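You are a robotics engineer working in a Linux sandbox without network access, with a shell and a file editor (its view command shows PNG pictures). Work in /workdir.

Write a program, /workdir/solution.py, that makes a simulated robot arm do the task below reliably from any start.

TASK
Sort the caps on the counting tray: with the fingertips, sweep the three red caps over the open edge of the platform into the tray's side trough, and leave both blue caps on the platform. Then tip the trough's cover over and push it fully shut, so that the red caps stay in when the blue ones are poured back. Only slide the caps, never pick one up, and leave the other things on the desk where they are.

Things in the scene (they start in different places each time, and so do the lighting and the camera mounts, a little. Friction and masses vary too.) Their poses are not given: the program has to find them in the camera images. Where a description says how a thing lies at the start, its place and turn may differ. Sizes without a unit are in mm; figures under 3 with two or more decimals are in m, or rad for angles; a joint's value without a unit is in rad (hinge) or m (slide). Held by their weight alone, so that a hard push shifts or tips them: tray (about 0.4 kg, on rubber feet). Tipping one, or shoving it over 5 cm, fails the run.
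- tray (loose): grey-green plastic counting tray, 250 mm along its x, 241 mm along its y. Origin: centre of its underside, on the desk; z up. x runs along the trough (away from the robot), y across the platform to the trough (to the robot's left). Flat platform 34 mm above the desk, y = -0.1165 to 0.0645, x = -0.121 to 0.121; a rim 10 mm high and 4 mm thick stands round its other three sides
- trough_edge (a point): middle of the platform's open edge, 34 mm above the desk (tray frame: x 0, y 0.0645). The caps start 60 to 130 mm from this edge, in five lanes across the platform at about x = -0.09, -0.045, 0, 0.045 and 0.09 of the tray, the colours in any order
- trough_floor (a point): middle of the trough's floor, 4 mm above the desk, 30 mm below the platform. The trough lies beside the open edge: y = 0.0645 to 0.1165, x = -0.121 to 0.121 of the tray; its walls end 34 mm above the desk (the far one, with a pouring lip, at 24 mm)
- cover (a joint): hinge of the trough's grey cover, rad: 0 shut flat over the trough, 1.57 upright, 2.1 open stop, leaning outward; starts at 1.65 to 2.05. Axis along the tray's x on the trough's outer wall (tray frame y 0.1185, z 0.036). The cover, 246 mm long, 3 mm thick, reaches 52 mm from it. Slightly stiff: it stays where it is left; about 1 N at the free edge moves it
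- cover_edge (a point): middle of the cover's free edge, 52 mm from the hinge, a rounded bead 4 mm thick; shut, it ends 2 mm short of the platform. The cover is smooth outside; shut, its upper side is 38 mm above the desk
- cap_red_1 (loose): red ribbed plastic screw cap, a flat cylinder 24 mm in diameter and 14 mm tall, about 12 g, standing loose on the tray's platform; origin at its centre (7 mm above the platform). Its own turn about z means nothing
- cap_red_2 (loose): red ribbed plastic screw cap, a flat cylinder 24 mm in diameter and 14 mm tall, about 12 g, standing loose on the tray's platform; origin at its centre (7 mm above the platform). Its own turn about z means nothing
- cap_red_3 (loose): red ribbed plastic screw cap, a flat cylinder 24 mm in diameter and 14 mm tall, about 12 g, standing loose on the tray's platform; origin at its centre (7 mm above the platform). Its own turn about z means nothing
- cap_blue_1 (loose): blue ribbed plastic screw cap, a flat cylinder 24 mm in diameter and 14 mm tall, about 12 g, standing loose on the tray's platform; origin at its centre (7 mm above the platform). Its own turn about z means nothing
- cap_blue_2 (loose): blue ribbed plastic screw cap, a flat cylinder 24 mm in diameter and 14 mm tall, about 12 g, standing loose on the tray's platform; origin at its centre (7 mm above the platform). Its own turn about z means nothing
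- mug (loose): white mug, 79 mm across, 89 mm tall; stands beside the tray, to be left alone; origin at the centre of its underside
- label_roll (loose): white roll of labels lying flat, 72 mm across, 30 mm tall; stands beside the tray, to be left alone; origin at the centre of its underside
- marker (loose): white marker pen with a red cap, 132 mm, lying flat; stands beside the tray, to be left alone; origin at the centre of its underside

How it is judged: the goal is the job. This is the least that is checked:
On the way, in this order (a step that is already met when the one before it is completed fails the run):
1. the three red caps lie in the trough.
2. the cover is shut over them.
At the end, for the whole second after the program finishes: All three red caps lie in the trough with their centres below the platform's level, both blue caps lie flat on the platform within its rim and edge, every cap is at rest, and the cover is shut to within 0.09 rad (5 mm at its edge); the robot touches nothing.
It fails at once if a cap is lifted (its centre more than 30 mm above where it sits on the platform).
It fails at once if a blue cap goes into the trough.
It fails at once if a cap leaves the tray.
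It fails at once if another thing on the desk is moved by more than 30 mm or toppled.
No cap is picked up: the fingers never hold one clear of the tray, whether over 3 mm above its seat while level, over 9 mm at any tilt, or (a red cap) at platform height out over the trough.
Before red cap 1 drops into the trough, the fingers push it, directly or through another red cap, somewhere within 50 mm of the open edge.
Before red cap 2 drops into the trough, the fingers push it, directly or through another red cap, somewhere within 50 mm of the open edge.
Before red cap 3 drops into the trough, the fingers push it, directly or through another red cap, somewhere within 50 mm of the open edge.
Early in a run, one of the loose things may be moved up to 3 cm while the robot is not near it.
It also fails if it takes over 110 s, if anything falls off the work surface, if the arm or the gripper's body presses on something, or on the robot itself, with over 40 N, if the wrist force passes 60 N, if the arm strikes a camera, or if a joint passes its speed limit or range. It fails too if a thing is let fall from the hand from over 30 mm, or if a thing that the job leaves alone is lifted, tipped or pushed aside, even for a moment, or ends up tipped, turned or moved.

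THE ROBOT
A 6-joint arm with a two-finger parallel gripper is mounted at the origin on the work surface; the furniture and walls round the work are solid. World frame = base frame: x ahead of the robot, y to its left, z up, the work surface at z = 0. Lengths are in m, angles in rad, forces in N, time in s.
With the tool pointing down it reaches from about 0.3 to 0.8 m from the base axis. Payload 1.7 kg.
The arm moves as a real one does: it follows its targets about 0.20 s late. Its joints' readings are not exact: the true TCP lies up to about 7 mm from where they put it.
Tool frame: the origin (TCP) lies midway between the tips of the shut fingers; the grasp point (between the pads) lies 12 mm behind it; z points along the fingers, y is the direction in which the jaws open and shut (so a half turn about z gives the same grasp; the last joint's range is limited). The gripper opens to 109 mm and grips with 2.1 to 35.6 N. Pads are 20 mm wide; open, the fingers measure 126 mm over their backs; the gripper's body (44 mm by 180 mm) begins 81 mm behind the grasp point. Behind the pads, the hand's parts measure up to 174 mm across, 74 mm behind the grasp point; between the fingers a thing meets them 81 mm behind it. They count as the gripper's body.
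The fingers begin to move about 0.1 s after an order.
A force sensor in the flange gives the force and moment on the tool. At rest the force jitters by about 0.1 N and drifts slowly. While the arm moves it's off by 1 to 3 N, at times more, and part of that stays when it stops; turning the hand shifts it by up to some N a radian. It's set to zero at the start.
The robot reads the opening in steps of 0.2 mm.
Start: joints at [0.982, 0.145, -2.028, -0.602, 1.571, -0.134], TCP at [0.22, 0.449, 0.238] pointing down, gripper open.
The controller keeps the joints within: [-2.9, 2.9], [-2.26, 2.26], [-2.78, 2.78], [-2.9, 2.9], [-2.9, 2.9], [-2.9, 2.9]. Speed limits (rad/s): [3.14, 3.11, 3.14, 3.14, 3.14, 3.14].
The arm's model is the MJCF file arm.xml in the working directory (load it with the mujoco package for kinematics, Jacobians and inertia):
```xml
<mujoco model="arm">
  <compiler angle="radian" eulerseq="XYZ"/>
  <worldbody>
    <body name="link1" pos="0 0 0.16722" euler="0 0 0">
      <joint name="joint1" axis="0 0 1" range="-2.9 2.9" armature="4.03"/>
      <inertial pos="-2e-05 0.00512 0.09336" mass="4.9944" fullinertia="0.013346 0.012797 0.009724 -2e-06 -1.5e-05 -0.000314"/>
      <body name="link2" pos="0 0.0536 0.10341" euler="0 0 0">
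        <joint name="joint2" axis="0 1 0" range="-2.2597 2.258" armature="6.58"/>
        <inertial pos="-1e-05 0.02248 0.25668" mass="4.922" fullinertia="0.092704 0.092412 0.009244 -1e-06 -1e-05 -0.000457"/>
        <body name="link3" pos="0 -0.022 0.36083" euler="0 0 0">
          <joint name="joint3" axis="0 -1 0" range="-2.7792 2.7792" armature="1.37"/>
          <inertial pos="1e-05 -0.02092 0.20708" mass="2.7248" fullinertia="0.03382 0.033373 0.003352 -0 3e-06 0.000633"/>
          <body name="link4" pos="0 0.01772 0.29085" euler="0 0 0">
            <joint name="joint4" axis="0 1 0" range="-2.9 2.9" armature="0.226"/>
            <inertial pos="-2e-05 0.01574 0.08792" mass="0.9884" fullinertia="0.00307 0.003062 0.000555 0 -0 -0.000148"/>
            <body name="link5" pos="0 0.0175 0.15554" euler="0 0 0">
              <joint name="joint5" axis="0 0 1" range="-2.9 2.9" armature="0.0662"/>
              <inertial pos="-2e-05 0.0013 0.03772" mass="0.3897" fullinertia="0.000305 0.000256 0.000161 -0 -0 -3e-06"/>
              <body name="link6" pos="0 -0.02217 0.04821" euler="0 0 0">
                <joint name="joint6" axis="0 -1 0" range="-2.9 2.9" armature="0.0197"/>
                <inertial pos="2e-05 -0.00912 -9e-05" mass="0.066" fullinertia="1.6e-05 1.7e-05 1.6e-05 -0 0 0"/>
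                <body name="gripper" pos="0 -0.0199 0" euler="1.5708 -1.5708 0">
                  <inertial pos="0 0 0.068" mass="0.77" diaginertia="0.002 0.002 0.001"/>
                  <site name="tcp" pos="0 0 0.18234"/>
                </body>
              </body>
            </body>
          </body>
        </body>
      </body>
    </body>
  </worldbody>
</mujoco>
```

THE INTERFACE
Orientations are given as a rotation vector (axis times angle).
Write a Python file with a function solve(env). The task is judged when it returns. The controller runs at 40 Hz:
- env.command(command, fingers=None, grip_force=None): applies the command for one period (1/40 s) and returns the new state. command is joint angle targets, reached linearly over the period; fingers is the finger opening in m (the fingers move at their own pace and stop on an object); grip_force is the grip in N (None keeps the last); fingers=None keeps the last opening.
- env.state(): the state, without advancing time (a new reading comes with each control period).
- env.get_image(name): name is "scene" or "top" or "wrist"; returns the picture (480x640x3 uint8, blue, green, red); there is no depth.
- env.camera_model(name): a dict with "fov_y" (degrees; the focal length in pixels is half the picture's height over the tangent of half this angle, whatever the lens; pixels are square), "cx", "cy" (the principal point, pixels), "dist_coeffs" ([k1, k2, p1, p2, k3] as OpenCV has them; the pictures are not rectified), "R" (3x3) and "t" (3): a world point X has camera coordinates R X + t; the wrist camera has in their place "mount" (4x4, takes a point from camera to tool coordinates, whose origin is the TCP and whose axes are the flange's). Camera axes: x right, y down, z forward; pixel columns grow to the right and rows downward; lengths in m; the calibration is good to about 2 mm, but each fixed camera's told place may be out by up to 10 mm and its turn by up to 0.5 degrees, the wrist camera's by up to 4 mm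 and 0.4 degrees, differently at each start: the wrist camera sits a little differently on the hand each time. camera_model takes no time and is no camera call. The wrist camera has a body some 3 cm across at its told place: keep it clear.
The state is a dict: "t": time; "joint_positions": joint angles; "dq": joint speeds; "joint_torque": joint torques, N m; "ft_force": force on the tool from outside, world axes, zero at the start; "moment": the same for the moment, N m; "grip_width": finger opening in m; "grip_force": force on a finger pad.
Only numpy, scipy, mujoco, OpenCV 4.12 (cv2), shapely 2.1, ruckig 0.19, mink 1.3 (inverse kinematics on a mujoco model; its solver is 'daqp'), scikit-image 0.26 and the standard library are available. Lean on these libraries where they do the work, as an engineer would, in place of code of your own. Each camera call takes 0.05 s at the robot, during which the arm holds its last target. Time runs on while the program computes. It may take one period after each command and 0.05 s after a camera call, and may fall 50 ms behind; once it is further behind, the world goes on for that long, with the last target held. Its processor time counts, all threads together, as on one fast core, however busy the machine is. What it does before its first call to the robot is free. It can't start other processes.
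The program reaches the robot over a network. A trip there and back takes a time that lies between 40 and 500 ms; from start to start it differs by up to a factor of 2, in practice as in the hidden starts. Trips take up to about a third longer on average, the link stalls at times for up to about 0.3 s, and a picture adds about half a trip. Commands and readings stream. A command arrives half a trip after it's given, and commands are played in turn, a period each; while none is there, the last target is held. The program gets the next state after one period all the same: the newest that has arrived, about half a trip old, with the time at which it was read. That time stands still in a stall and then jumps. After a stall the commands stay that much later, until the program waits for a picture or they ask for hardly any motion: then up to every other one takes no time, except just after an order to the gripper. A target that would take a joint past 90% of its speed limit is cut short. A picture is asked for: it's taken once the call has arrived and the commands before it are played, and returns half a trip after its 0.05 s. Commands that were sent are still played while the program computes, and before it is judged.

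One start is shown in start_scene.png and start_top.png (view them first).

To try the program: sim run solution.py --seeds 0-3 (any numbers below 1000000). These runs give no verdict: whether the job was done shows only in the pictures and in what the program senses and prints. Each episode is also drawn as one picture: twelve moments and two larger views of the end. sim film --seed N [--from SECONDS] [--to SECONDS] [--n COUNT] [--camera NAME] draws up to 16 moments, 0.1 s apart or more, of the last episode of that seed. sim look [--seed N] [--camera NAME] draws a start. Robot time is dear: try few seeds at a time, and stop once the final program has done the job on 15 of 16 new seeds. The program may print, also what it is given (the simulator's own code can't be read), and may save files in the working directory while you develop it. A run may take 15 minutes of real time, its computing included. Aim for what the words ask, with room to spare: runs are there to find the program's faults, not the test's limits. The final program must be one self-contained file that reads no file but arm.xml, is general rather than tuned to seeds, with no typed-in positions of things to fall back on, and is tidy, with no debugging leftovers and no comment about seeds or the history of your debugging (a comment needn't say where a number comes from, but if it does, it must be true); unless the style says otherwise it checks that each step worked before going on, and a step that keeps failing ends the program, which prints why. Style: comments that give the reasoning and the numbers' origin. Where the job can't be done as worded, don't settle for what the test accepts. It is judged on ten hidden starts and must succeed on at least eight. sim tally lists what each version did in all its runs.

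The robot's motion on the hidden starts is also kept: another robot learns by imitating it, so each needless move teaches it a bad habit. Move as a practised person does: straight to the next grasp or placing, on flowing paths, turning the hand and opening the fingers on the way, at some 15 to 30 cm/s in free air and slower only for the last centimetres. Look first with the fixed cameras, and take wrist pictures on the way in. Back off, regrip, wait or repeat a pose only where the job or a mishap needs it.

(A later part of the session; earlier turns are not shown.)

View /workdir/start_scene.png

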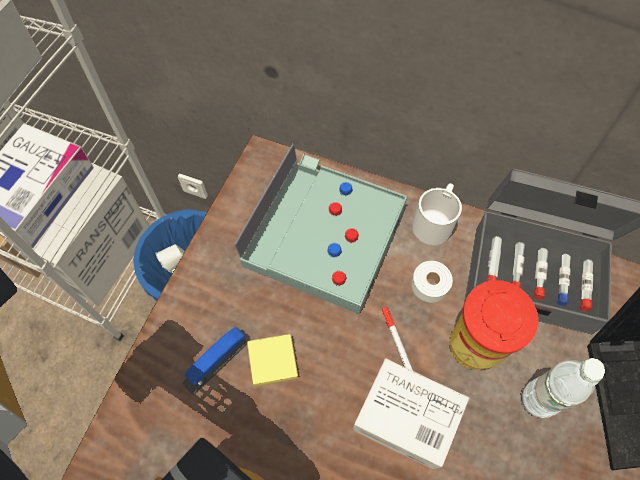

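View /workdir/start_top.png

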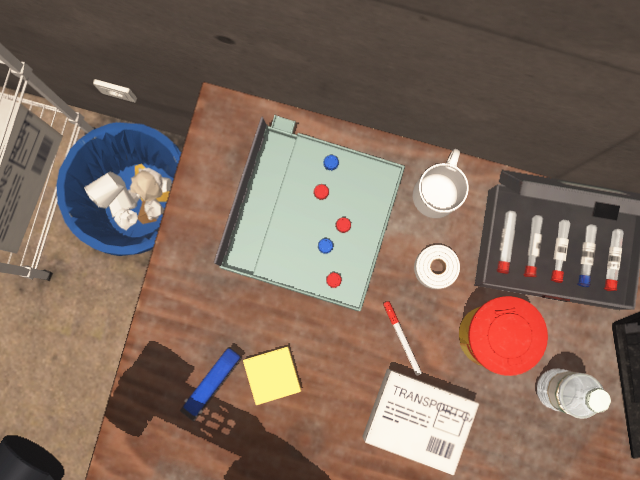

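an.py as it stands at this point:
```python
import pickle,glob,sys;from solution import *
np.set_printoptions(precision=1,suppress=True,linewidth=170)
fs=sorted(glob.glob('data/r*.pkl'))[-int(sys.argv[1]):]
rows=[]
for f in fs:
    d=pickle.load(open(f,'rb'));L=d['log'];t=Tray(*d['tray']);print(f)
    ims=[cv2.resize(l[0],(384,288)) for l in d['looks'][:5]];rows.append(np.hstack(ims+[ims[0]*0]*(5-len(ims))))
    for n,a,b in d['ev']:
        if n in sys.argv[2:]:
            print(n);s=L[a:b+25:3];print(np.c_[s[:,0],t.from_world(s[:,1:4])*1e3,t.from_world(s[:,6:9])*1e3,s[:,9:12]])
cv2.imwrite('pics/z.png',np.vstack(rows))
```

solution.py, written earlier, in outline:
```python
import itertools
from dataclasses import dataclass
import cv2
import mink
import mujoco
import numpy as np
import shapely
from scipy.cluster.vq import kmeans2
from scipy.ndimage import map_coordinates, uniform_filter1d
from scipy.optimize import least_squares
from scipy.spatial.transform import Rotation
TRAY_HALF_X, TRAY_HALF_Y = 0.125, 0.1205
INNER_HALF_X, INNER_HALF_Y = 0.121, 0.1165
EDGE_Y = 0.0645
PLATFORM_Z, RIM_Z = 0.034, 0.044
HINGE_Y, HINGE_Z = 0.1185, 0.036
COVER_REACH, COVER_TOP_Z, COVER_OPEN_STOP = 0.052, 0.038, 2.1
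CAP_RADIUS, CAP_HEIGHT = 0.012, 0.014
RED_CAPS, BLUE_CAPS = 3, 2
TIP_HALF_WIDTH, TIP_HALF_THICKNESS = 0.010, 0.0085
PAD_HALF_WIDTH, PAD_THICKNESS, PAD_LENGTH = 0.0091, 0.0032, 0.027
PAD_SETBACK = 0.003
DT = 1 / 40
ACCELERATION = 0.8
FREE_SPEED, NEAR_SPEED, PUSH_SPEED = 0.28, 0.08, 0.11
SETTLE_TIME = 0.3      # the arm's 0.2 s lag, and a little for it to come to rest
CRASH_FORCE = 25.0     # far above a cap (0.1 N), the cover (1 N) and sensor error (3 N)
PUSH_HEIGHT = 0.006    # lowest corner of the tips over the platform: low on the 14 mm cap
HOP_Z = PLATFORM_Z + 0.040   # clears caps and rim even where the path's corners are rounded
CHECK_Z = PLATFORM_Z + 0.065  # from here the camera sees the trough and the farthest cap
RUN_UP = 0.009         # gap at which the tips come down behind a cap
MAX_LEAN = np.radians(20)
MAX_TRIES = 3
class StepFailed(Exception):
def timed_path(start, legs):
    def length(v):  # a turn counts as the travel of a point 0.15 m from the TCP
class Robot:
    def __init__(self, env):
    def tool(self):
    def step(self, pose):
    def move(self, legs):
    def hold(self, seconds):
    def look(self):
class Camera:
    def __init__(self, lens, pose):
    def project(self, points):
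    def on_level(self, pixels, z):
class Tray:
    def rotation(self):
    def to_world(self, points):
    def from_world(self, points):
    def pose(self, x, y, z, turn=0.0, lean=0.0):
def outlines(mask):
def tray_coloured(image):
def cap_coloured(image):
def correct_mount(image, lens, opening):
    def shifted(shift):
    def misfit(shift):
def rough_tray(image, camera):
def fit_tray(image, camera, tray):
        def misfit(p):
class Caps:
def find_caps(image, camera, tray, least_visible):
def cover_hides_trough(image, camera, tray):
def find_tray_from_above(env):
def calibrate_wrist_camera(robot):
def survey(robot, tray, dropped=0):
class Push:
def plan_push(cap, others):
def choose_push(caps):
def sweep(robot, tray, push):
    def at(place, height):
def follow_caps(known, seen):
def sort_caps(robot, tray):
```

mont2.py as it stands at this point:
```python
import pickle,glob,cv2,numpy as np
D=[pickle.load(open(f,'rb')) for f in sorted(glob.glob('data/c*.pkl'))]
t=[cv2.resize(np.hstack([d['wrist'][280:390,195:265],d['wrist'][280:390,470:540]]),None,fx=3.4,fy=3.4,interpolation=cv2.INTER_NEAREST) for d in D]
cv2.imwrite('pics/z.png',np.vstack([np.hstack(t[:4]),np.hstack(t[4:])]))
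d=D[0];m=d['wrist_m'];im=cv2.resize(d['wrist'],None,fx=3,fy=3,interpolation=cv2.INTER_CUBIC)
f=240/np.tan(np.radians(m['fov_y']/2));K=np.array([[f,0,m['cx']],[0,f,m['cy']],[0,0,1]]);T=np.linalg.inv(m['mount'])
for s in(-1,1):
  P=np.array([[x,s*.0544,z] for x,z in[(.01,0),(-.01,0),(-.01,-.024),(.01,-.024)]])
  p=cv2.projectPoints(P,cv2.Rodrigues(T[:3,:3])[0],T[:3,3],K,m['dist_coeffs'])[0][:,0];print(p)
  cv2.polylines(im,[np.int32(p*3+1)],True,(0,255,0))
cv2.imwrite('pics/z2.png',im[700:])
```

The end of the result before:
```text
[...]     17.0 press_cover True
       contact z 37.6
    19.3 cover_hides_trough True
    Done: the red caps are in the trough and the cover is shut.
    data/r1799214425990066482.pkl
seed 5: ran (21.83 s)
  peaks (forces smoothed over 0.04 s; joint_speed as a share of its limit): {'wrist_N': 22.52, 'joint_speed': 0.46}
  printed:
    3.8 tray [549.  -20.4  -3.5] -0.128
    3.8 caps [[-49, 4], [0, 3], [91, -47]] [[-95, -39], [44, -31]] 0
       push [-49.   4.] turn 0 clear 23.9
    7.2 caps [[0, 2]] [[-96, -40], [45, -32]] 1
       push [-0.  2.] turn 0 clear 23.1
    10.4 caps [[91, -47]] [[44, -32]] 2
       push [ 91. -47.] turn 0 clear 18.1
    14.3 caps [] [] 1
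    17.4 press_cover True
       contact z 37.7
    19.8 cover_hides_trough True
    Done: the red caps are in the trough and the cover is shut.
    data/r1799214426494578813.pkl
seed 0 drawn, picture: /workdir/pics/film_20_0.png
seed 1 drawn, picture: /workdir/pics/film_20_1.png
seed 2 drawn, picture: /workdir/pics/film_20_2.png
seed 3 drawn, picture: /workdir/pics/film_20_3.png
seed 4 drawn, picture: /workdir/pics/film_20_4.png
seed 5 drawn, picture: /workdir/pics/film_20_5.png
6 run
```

```bash
cd /workdir; python3 an.py 6 press_cover | head -120; cat > t6.py <<'E'
import pickle;from solution import *
a=pickle.load(open('data/r1799214410813634167.pkl','rb'))['looks'][0][0]
b=pickle.load(open('data/r1799214413420494862.pkl','rb'))['looks'][4][0]
g=lambda m:np.uint8(m)[...,None].repeat(3,2)*255
cv2.imwrite('pics/z2.png',np.vstack([np.hstack([x,g(tray_coloured(x)),g(cap_coloured(x)[0]|cap_coloured(x)[1])]) for x in (a,b)]))
E
python3 t6.py
```

View /workdir/pics/z2.png

View /workdir/pics/z.png

```text
data/r1799214409088655623.pkl
press_cover
[[ 18.   30.   89.2  40.2  31.4 109.5  71.8  -0.5  -1.9   0.1]
 [ 18.1  30.   89.2  39.9  31.6 104.   68.2   0.1  -2.5   1.3]
 [ 18.2  30.   89.2  39.6  31.4  99.1  62.7   1.9  -2.6   1.6]
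 [ 18.3  30.   89.2  39.3  30.9  95.5  57.    1.8  -2.1   1.2]
 [ 18.4  30.   89.2  39.   30.5  92.8  51.1   1.4  -1.5   1. ]
 [ 18.4  30.   89.2  38.7  30.1  91.1  46.2   0.7  -2.2   0.2]
 [ 18.5  30.   89.2  38.4  29.7  90.3  43.3   1.   -1.6  -0.3]
 [ 18.6  30.   89.2  38.1  29.4  89.7  40.4   0.8  -1.5   0. ]
 [ 18.6  30.   89.2  37.8  29.5  89.5  39.9   0.2  -1.9   0.2]
 [ 18.7  30.   89.2  37.5  29.8  89.4  39.9   0.6  -1.5  -0. ]
 [ 18.8  30.   89.2  37.2  30.   89.4  39.8  -0.1  -1.5   0.3]
 [ 18.9  30.   89.2  36.9  30.   89.3  39.5   0.   -1.4   0.3]
 [ 19.   30.   89.2  36.6  29.9  89.3  39.    0.4  -1.4   0.4]
 [ 19.   30.   89.2  36.3  29.9  89.3  38.6   0.5  -1.8   0.8]
 [ 19.1  30.   89.2  36.   29.9  89.3  38.4   0.7  -1.7   0.2]
 [ 19.2  30.   89.2  35.7  29.9  89.2  38.    0.5  -2.2   0.7]
 [ 19.2  30.   89.2  35.4  30.   89.2  37.8  -2.8  -1.9   5.6]
 [ 19.3  30.   89.2  35.5  30.1  89.2  37.8  -4.4  -2.1   8. ]
 [ 19.4  30.   89.2  38.   30.2  89.2  37.8  -5.3  -2.7   9.3]
 [ 19.5  30.   89.2  44.8  30.4  89.2  37.7  -5.9  -2.7  11.5]
 [ 19.5  30.   89.2  56.   30.5  89.2  37.7  -6.6  -2.8  12.9]
 [ 19.6  30.   89.2  71.2  30.7  89.2  37.7  -7.6  -3.1  14.7]
 [ 19.7  30.   89.2  86.   30.9  89.2  37.6  -8.3  -3.3  16.8]
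 [ 19.8  30.   89.2  96.8  31.   89.2  37.6  -8.8  -3.6  18.1]
 [ 19.9  30.   89.2 103.   31.   89.2  37.6  -8.7  -3.3  17.8]]
data/r1799214409256947744.pkl
press_cover
[[ 18.2  30.   89.2  40.2  30.1 120.   72.4  -2.7  -0.2  -0.1]
 [ 18.3  30.   89.2  39.9  30.6 113.8  71.9  -2.5   0.5  -0.1]
 [ 18.3  30.   89.2  39.6  31.2 110.3  71.8  -2.6   0.1  -0.2]
 [ 18.4  30.   89.2  39.3  31.7 103.8  68.2  -2.7  -0.6   2.5]
 [ 18.5  30.   89.2  39.   31.6 100.3  64.5  -2.3  -0.8   1. ]
 [ 18.6  30.   89.2  38.7  31.1  95.7  57.5  -2.5  -0.8   1.3]
 [ 18.6  30.   89.2  38.4  30.8  93.7  53.5  -2.2  -1.6   1. ]
 [ 18.7  30.   89.2  38.1  30.2  91.2  46.5  -1.1  -1.1   1.1]
 [ 18.8  30.   89.2  37.8  29.6  90.2  42.7  -1.7  -0.5   1.3]
 [ 18.9  30.   89.2  37.5  29.4  89.7  40.5  -1.9  -0.6   0.8]
 [ 19.   30.   89.2  37.2  29.6  89.5  39.9  -3.1  -0.4   1.1]
 [ 19.   30.   89.2  36.9  29.6  89.5  39.9  -3.2  -0.3   0.8]
 [ 19.   30.   89.2  36.6  29.6  89.5  39.9  -3.2  -0.3   0.8]
 [ 19.2  30.   89.2  36.3  30.   89.4  39.4  -3.5  -0.5   0.6]
 [ 19.3  30.   89.2  36.   29.9  89.4  39.   -3.3  -0.9   1. ]
 [ 19.3  30.   89.2  35.7  29.9  89.3  38.6  -2.9  -0.7   0.8]
 [ 19.4  30.   89.2  35.4  29.9  89.3  38.3  -2.4  -0.8   1. ]
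 [ 19.5  30.   89.2  35.1  29.9  89.3  38.   -2.5  -0.4   0.5]
 [ 19.6  30.   89.2  34.8  29.9  89.2  37.7  -2.6  -0.6   0.6]
 [ 19.6  30.   89.2  34.5  30.   89.2  37.6  -5.8  -0.5   4.4]
 [ 19.7  30.   89.2  34.2  30.   89.2  37.5  -8.9   0.    8.4]
 [ 19.8  30.   89.2  34.9  30.1  89.2  37.5 -11.3   0.4  11.6]
 [ 19.8  30.   89.2  38.7  30.2  89.2  37.4 -11.2  -0.3  12.1]
 [ 19.9  30.   89.2  46.9  30.4  89.2  37.4 -12.6  -0.1  14.1]
 [ 20.   30.   89.2  59.7  30.5  89.2  37.4 -13.3   0.1  15.8]
 [ 20.1  30.   89.2  75.3  30.7  89.2  37.4 -14.2   0.   18. ]
 [ 20.1  30.   89.2  89.   30.9  89.2  37.3 -15.1   0.4  19.6]
 [ 20.2  30.   89.2  89.   31.   89.3  37.3 -16.8   0.1  21.6]
 [ 20.3  30.   89.2  75.3  31.2  89.3  37.3 -17.7  -0.1  24. ]]
data/r1799214410813634167.pkl
press_cover
[[ 19.6  30.   89.2  40.2  29.4 106.7  66.5  -5.1  -0.5   1.5]
 [ 19.6  30.   89.2  39.9  29.4 103.   63.7  -6.4  -1.    2.2]
 [ 19.7  30.   89.2  39.6  29.4  99.1  59.9  -6.9  -2.    2.6]
 [ 19.8  30.   89.2  39.3  29.4  94.6  53.4  -5.   -2.3   1.4]
 [ 19.9  30.   89.2  39.   29.3  92.3  48.1  -5.3  -1.1   0.7]
 [ 19.9  30.   89.2  38.7  29.2  90.9  43.5  -5.2  -0.2   0.7]
 [ 20.   30.   89.2  38.4  29.1  90.2  40.8  -5.8  -0.3   0.5]
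 [ 20.1  30.   89.2  38.1  29.3  89.8  39.9  -6.   -0.5   0.3]
 [ 20.1  30.   89.2  37.8  29.6  89.6  39.9  -6.1  -0.8   0.6]
 [ 20.2  30.   89.2  37.5  30.1  89.2  40.   -5.4  -1.    0.2]
 [ 20.3  30.   89.2  37.2  30.1  89.2  39.7  -6.3  -0.7   0.4]
 [ 20.4  30.   89.2  36.9  30.1  89.2  39.4  -5.6  -0.8   1.1]
 [ 20.5  30.   89.2  36.6  30.2  89.1  39.1  -7.5  -0.4   3.7]
 [ 20.5  30.   89.2  36.4  30.2  89.1  39.  -12.8  -0.2   9.7]
 [ 20.6  30.   89.2  37.9  30.4  89.1  39.  -13.7  -0.4  11.2]
 [ 20.7  30.   89.2  43.1  30.5  89.   39.  -14.8   0.1  13.9]
 [ 20.8  30.   89.2  52.9  30.6  89.   38.9 -16.2  -0.   15.6]
 [ 20.8  30.   89.2  67.   30.8  88.9  38.9 -17.3   0.   17.8]
 [ 20.9  30.   89.2  67.   30.9  88.9  38.9 -18.6   0.2  20. ]
 [ 21.   30.   89.2  52.9  31.   88.8  38.8 -19.3   0.5  21.3]
 [ 21.1  30.   89.2  43.1  31.   88.8  38.8 -19.6   0.6  21.6]
 [ 21.1  30.   89.2  37.9  31.1  88.8  39.1 -11.8  -0.2   7.7]]
data/r1799214413420494862.pkl
press_cover
[[ 18.7  30.   89.2  40.2  30.2 115.7  71.6   8.1  -8.4   0.7]
 [ 18.8  30.   89.2  39.9  30.7 108.7  70.2   8.5  -8.6   0.5]
 [ 18.8  30.   89.2  39.6  31.4 105.   68.9   7.6  -7.3   0.8]
 [ 18.9  30.   89.2  39.3  31.6 100.   64.5   9.1  -9.7   1.8]
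 [ 19.   30.   89.2  39.   31.3  95.8  58.2   8.1 -11.6   1.4]
 [ 19.1  30.   89.2  38.7  30.8  92.9  51.9   8.1 -11.2   0.6]
 [ 19.1  30.   89.2  38.4  30.2  90.9  46.2   9.  -10.8   1. ]
 [ 19.2  30.   89.2  38.1  29.7  89.9  42.5   8.6  -9.2   1.3]
 [ 19.3  30.   89.2  37.8  29.5  89.4  40.5   8.3  -9.8   0.2]
 [ 19.4  30.   89.2  37.5  29.6  89.4  40.    7.2  -9.8   0.2]
 [ 19.4  30.   89.2  37.2  29.9  89.4  40.    7.3  -9.8   0.8]
 [ 19.5  30.   89.2  36.9  30.   89.3  39.9   7.7  -9.7   1.1]
 [ 19.6  30.   89.2  36.6  30.   89.3  39.6   8.2  -9.4   0.6]
 [ 19.7  30.   89.2  36.3  30.   89.3  39.1   7.9  -9.4   0.7]
 [ 19.7  30.   89.2  36.   30.   89.2  38.8   8.   -9.3   1.2]
 [ 19.8  30.   89.2  35.7  30.   89.2  38.4   8.8  -9.3   0.9]
 [ 19.9  30.   89.2  35.4  30.   89.2  38.2   4.6  -9.1   5.7]
 [ 20.   30.   89.2  35.1  30.1  89.2  38.2   3.2  -9.7   8.5]
 [ 20.   30.   89.2  34.9  30.3  89.3  38.2   1.9  -9.7  10. ]
 [ 20.1  30.   89.2  36.4  30.5  89.3  38.1   1.  -10.   11.7]
 [ 20.2  30.   89.2  41.6  30.5  89.3  38.1   1.2 -10.2  13. ]
 [ 20.2  30.   89.2  51.4  30.7  89.3  38.1   0.  -10.3  14. ]
 [ 20.3  30.   89.2  65.5  30.8  89.4  38.1  -0.7 -10.2  15.2]
 [ 20.4  30.   89.2  81.   31.   89.4  38.   -1.6 -11.1  17.7]
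 [ 20.5  30.   89.2  93.3  31.2  89.4  38.   -2.5 -11.3  18.9]
 [ 20.6  30.   89.2 101.   31.3  89.5  38.   -2.9 -11.4  20.7]
 [ 20.6  30.   89.2 104.3  31.4  89.5  38.   -3.  -11.2  21.5]]
press_cover
[[ 23.9  30.   89.2  40.2  30.4 114.5  71.4   8.6  -9.8  -0.4]
 [ 24.   30.   89.2  39.9  30.8 109.2  70.5   9.5  -9.5  -0.3]
 [ 24.   30.   89.2  39.6  31.5 105.1  69.2   8.2  -9.   -0.1]
 [ 24.1  30.   89.2  39.3  31.6 103.1  67.7   8.1  -9.7  -0.7]
 [ 24.1  30.   89.2  39.   31.6 103.1  67.7   8.1  -9.7  -0.7]
 [ 24.1  30.   89.2  38.7  31.6 103.1  67.7   8.1  -9.7  -0.7]
 [ 24.3  30.   89.2  38.4  30.   91.3  46.7   8.2 -11.    0.9]
 [ 24.4  30.   89.2  38.1  29.6  90.1  42.8   8.1 -10.3  -0. ]
Exception ignored on flushing sys.stdout:
BrokenPipeError: [Errno 32] Broken pipe
```

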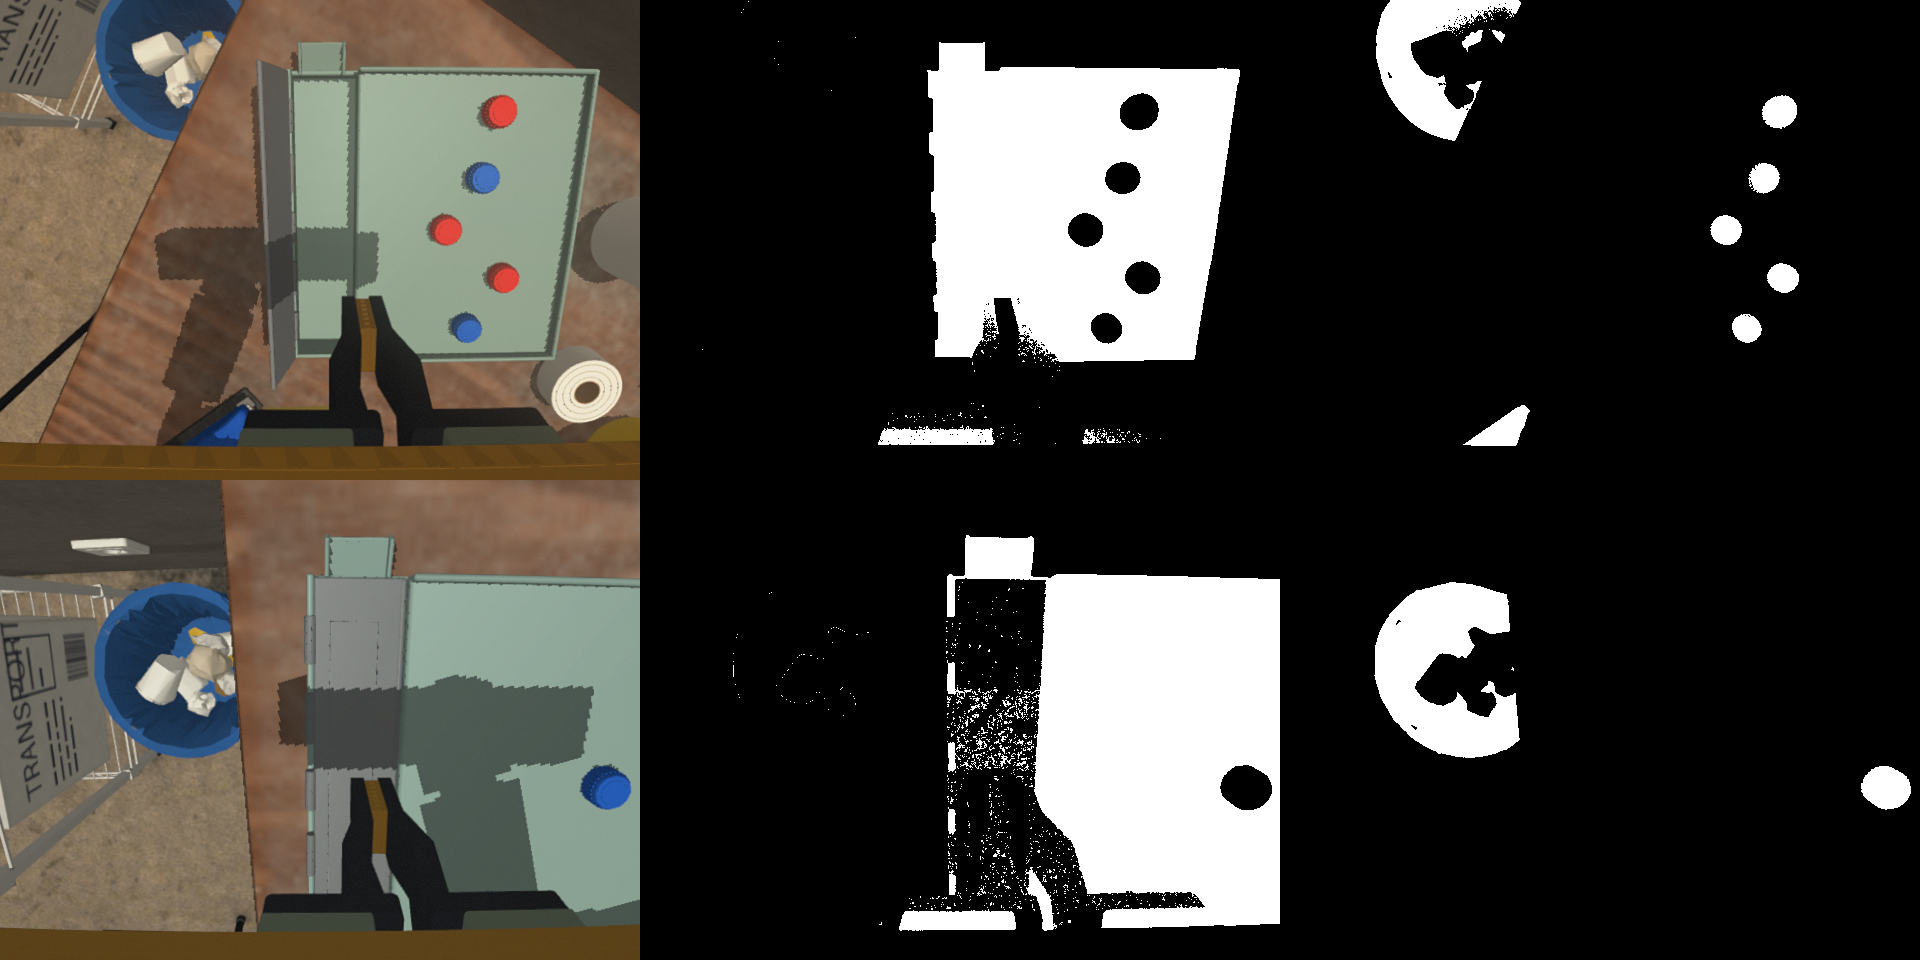

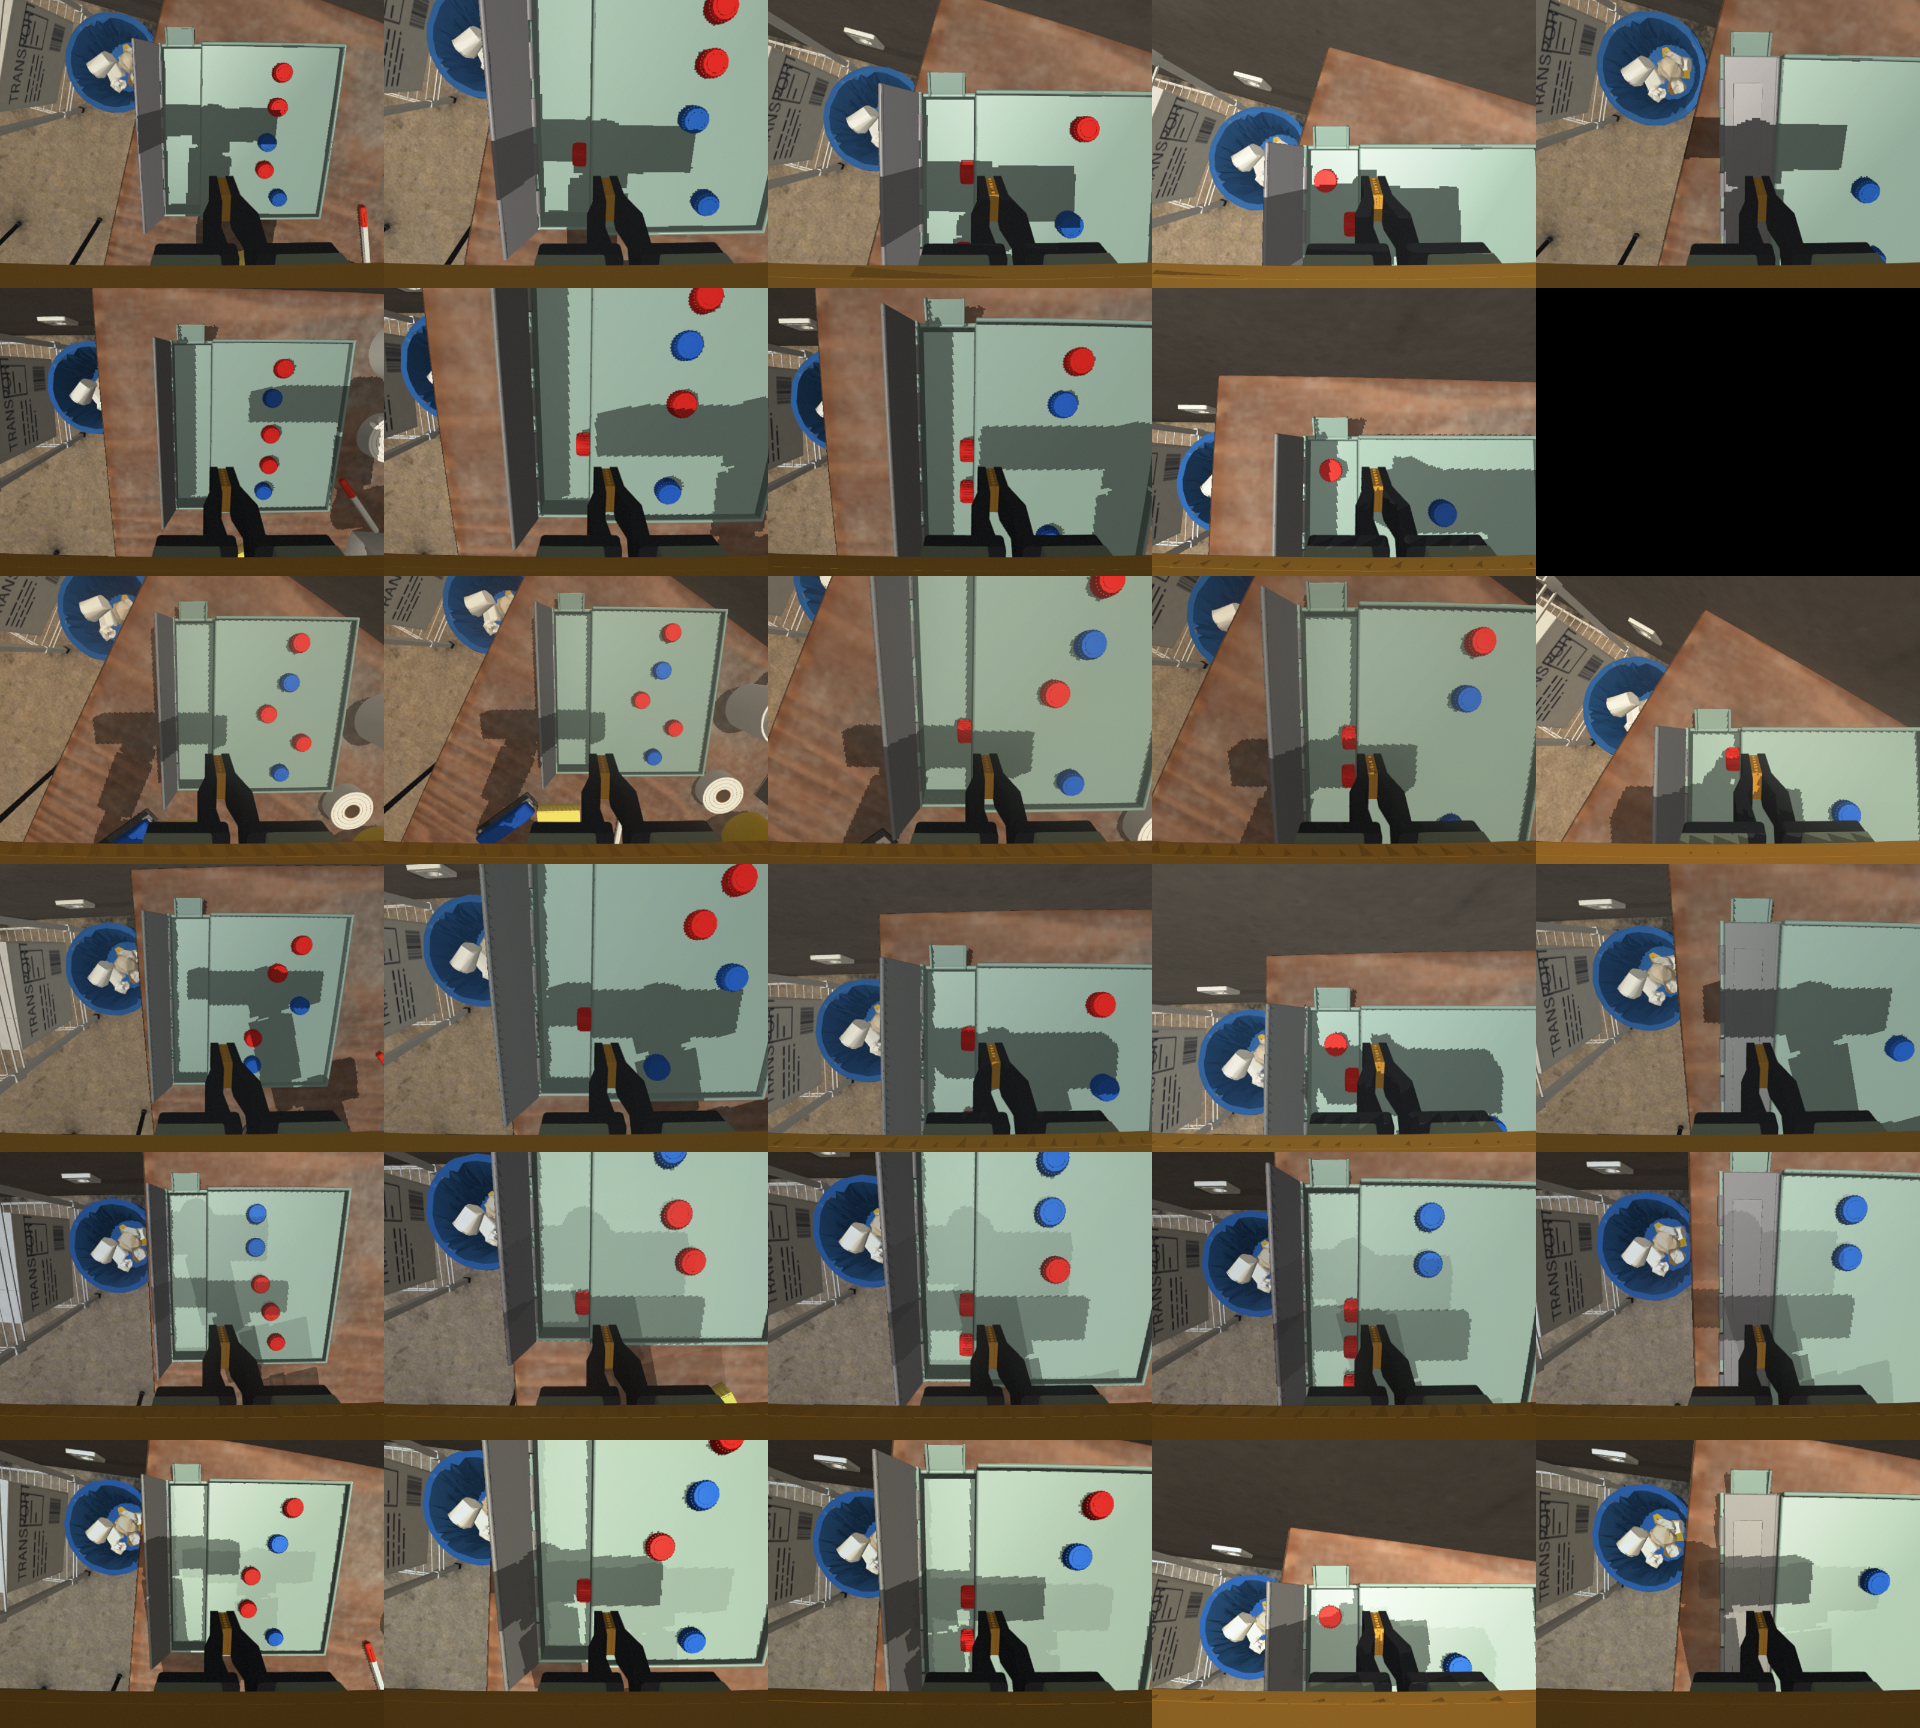

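```bash
cd /workdir; cat > t7.py <<'E'
import pickle,glob;from solution import *
np.set_printoptions(precision=2,suppress=True,linewidth=170)
d=pickle.load(open('data/r1799214413420494862.pkl','rb'));L=d['log'];t=Tray(*d['tray'])
s=L[::14];print(np.c_[s[:,0],t.from_world(s[:,6:9])*1e3,s[:,9:12]][:48].round(1))
def topcam(l): return Camera(l,np.linalg.inv(np.vstack([np.c_[l["R"], l["t"]], [0, 0, 0, 1]])))
angles = np.linspace(0, 2 * np.pi, 24, endpoint=False)
cyl = np.array([(CAP_RADIUS * np.cos(a), CAP_RADIUS * np.sin(a), z) for a in angles for z in (-CAP_HEIGHT / 2, CAP_HEIGHT / 2)])
for f in sorted(glob.glob('data/r*.pkl')):
    d=pickle.load(open(f,'rb'));t=Tray(*d['tray']);im,R,p=d['looks'][0];T=np.eye(4);T[:3,:3]=R;T[:3,3]=p;c=Camera(d['wrist_m'],T)
    sh=[]
    for m in cap_coloured(im):
        for o in outlines(m):
            ce=c.on_level(o.mean(0),t.origin[2]+.041)
            if abs(t.from_world(ce)[0,:2]).max()<.12: sh.append(cv2.fillPoly(np.zeros(m.shape,np.uint8),[o],1).sum()/shapely.MultiPoint(c.project(ce+cyl)).convex_hull.area)
    tc=topcam(d['top_m']);rt=rough_tray(d['top'],tc);k=find_caps(d['top'],tc,rt,.5);w=find_caps(im,c,t,.5)
    print(np.array(sh),'tray top-wrist',((rt.origin-t.origin)*1e3).round(),'cap moved',max(min(np.linalg.norm(a-b) for b in k.red+k.blue) for a in w.red+w.blue).round(3))
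    for I,C,tt in((im,c,t),(d['top'],tc,rt)):
        P=C.project(tt.to_world([(x,y,.034) for x in np.linspace(-.105,.105,9) for y in (-.1,.04)])).astype(int)
        b,g,r=cv2.blur(I,(3,3))[P[:,1],P[:,0]].T.astype(float);v=(2*g-r-b)/g
        print('    gr',np.percentile(g/r,[15,50]),'gb',np.percentile(g/b,[15,50]),'exg',np.percentile(v,[15,50]),g.max())
E
python3 t7.py
```

```text
[[   1.2 -430.7  355.8  241.6   -0.1    0.1   -0. ]
 [   1.6 -430.7  355.8  241.6    0.1   -0.1    0.1]
 [   1.9 -429.9  354.8  240.7    0.6    0.6   -0.5]
 [   2.3 -390.5  329.2  237.7    1.4    1.4    0.3]
 [   2.6 -314.7  279.2  231.7    3.7   -1.    -0.1]
 [   3.  -244.5  232.8  228.2    5.4   -2.5    0.1]
 [   3.4 -165.9  177.3  218.9    6.    -6.5    0.4]
 [   3.7  -90.4  127.4  212.9    7.6   -7.5    0.3]
 [   4.8   10.4   62.6  204.2    7.6  -10.4   -0.1]
 [   5.1   10.6   62.3  204.     7.3  -10.1   -0.4]
 [   5.5   10.5   60.9  202.8    8.2  -10.2    0.4]
 [   5.8   -6.1   31.8  161.5    9.2  -11.1    0.9]
 [   6.2  -35.5  -17.2   90.2    7.4  -10.8    1.7]
 [   6.5  -43.8  -29.6   48.     7.6  -11.2   -0.4]
 [   6.9  -43.8   -3.7   41.3    8.9  -10.4    1.3]
 [   7.2  -44.    35.2   40.4    8.4   -9.4   -0.4]
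 [   7.6  -46.9   54.6   51.4    8.6   -9.6   -1.8]
 [   8.7  -44.5   56.    98.9    8.1  -10.4   -0.4]
 [   9.   -44.4   56.    99.     8.2  -10.2   -0.3]
 [   9.4  -19.1   31.8   97.7    7.9   -9.5    1.2]
 [   9.7   31.   -35.6   78.9    8.5  -10.4    1.5]
 [  10.1   48.6  -57.7   56.7    8.1   -9.2    2.4]
 [  10.4   50.3  -41.5   43.5    8.7  -10.5    2.3]
 [  10.8   50.3   -2.3   43.2    7.1  -11.4    2.8]
 [  11.1   49.9   35.9   42.5    7.4  -11.3    2.5]
 [  11.5   49.5   55.3   58.4    8.5  -10.3   -1.3]
 [  12.5   49.7   56.    98.9    8.6   -9.7    2. ]
 [  12.9   49.    55.5   98.4    8.4   -9.8    2.2]
 [  13.2   61.2   11.5   93.1    7.9  -10.1    3.5]
 [  13.6   79.3  -69.6   76.1    8.7  -10.5    2.4]
 [  14.    83.6  -86.6   48.3    6.4  -10.     3.7]
 [  14.3   85.7  -59.8   45.3    8.2   -9.9    3.5]
 [  14.6   85.1  -21.1   43.9    7.9  -11.2    2.6]
 [  15.    84.9   17.3   43.4    7.4  -10.6    3.3]
 [  15.3   83.4   51.3   42.6    7.5  -10.3    1.8]
 [  16.4   84.8   56.    98.8    7.5  -10.2    3.1]
 [  16.8   84.8   56.    99.     7.7   -9.5    3. ]
 [  17.1   78.1   59.4   96.9    8.6  -11.8    3.1]
 [  17.4   39.8  100.3  107.1    7.6  -11.4   -1. ]
 [  17.8   29.5  157.3  103.8    9.    -9.9    2.1]
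 [  18.2   29.5  157.9   72.3    7.9   -9.7   -0.1]
 [  18.5   29.8  129.3   72.8    7.3   -9.2    0.1]
 [  18.8   31.4  105.    68.9    7.6   -7.3    0.8]
 [  19.2   29.9   90.2   43.6    7.9   -9.5    0.8]
 [  19.5   30.    89.3   39.8    7.6   -9.7    0.6]
 [  19.9   30.    89.2   38.2    4.6   -9.1    5.7]
 [  20.2   30.6   89.3   38.1    0.2  -10.4   13.6]
 [  20.6   31.4   89.5   38.    -2.5  -11.5   21.3]]
[0.94 0.95 0.93 0.96 0.97] tray top-wrist [-9. -4.  6.] cap moved 0.003
    gr [1.13 1.14] gb [1.09 1.1 ] exg [0.2  0.21] 171.0
    gr [1.1 1.1] gb [1.06 1.06] exg [0.15 0.15] 226.0
[0.95 0.95 0.95 0.94 0.94] tray top-wrist [ 3. -2.  7.] cap moved 0.004
    gr [1.12 1.13] gb [1.14 1.15] exg [0.23 0.25] 178.0
    gr [1.03 1.04] gb [1.04 1.04] exg [0.07 0.08] 244.0
[0.92 0.94 0.93 0.92 0.94] tray top-wrist [  5. -13.   3.] cap moved 0.003
    gr [1.12 1.14] gb [1.1  1.11] exg [0.2  0.22] 208.0
    gr [1.03 1.04] gb [1.02 1.02] exg [0.05 0.06] 247.0
[0.93 0.94 0.94 0.94 0.95] tray top-wrist [12. -1.  3.] cap moved 0.003
    gr [1.14 1.15] gb [1.1  1.11] exg [0.22 0.23] 174.0
    gr [1.05 1.07] gb [1.04 1.05] exg [0.09 0.12] 238.0
[0.91 0.91 0.9  0.87 0.77] tray top-wrist [-2.  7.  4.] cap moved 0.005
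    gr [1.1  1.11] gb [1.14 1.15] exg [0.22 0.23] 179.0
    gr [1.08 1.08] gb [1.1  1.11] exg [0.16 0.17] 228.0
[0.94 0.96 0.94 0.87 0.95] tray top-wrist [ 9. -5.  4.] cap moved 0.004
    gr [1.14 1.17] gb [1.09 1.09] exg [0.21 0.23] 173.0
    gr [1.05 1.06] gb [1.04 1.04] exg [0.08 0.1 ] 239.0
[0.9  0.91 0.91 0.92 0.93] tray top-wrist [-5. -3.  3.] cap moved 0.004
    gr [1.13 1.15] gb [1.1  1.11] exg [0.21 0.23] 202.0
    gr [1.04 1.05] gb [1.03 1.03] exg [0.07 0.08] 247.0
[0.92 0.93 0.92 0.91 0.93] tray top-wrist [ 2. -5.  3.] cap moved 0.004
    gr [1.1  1.13] gb [1.12 1.15] exg [0.19 0.24] 227.0
    gr [1.02 1.03] gb [1.04 1.05] exg [0.06 0.07] 248.0
```

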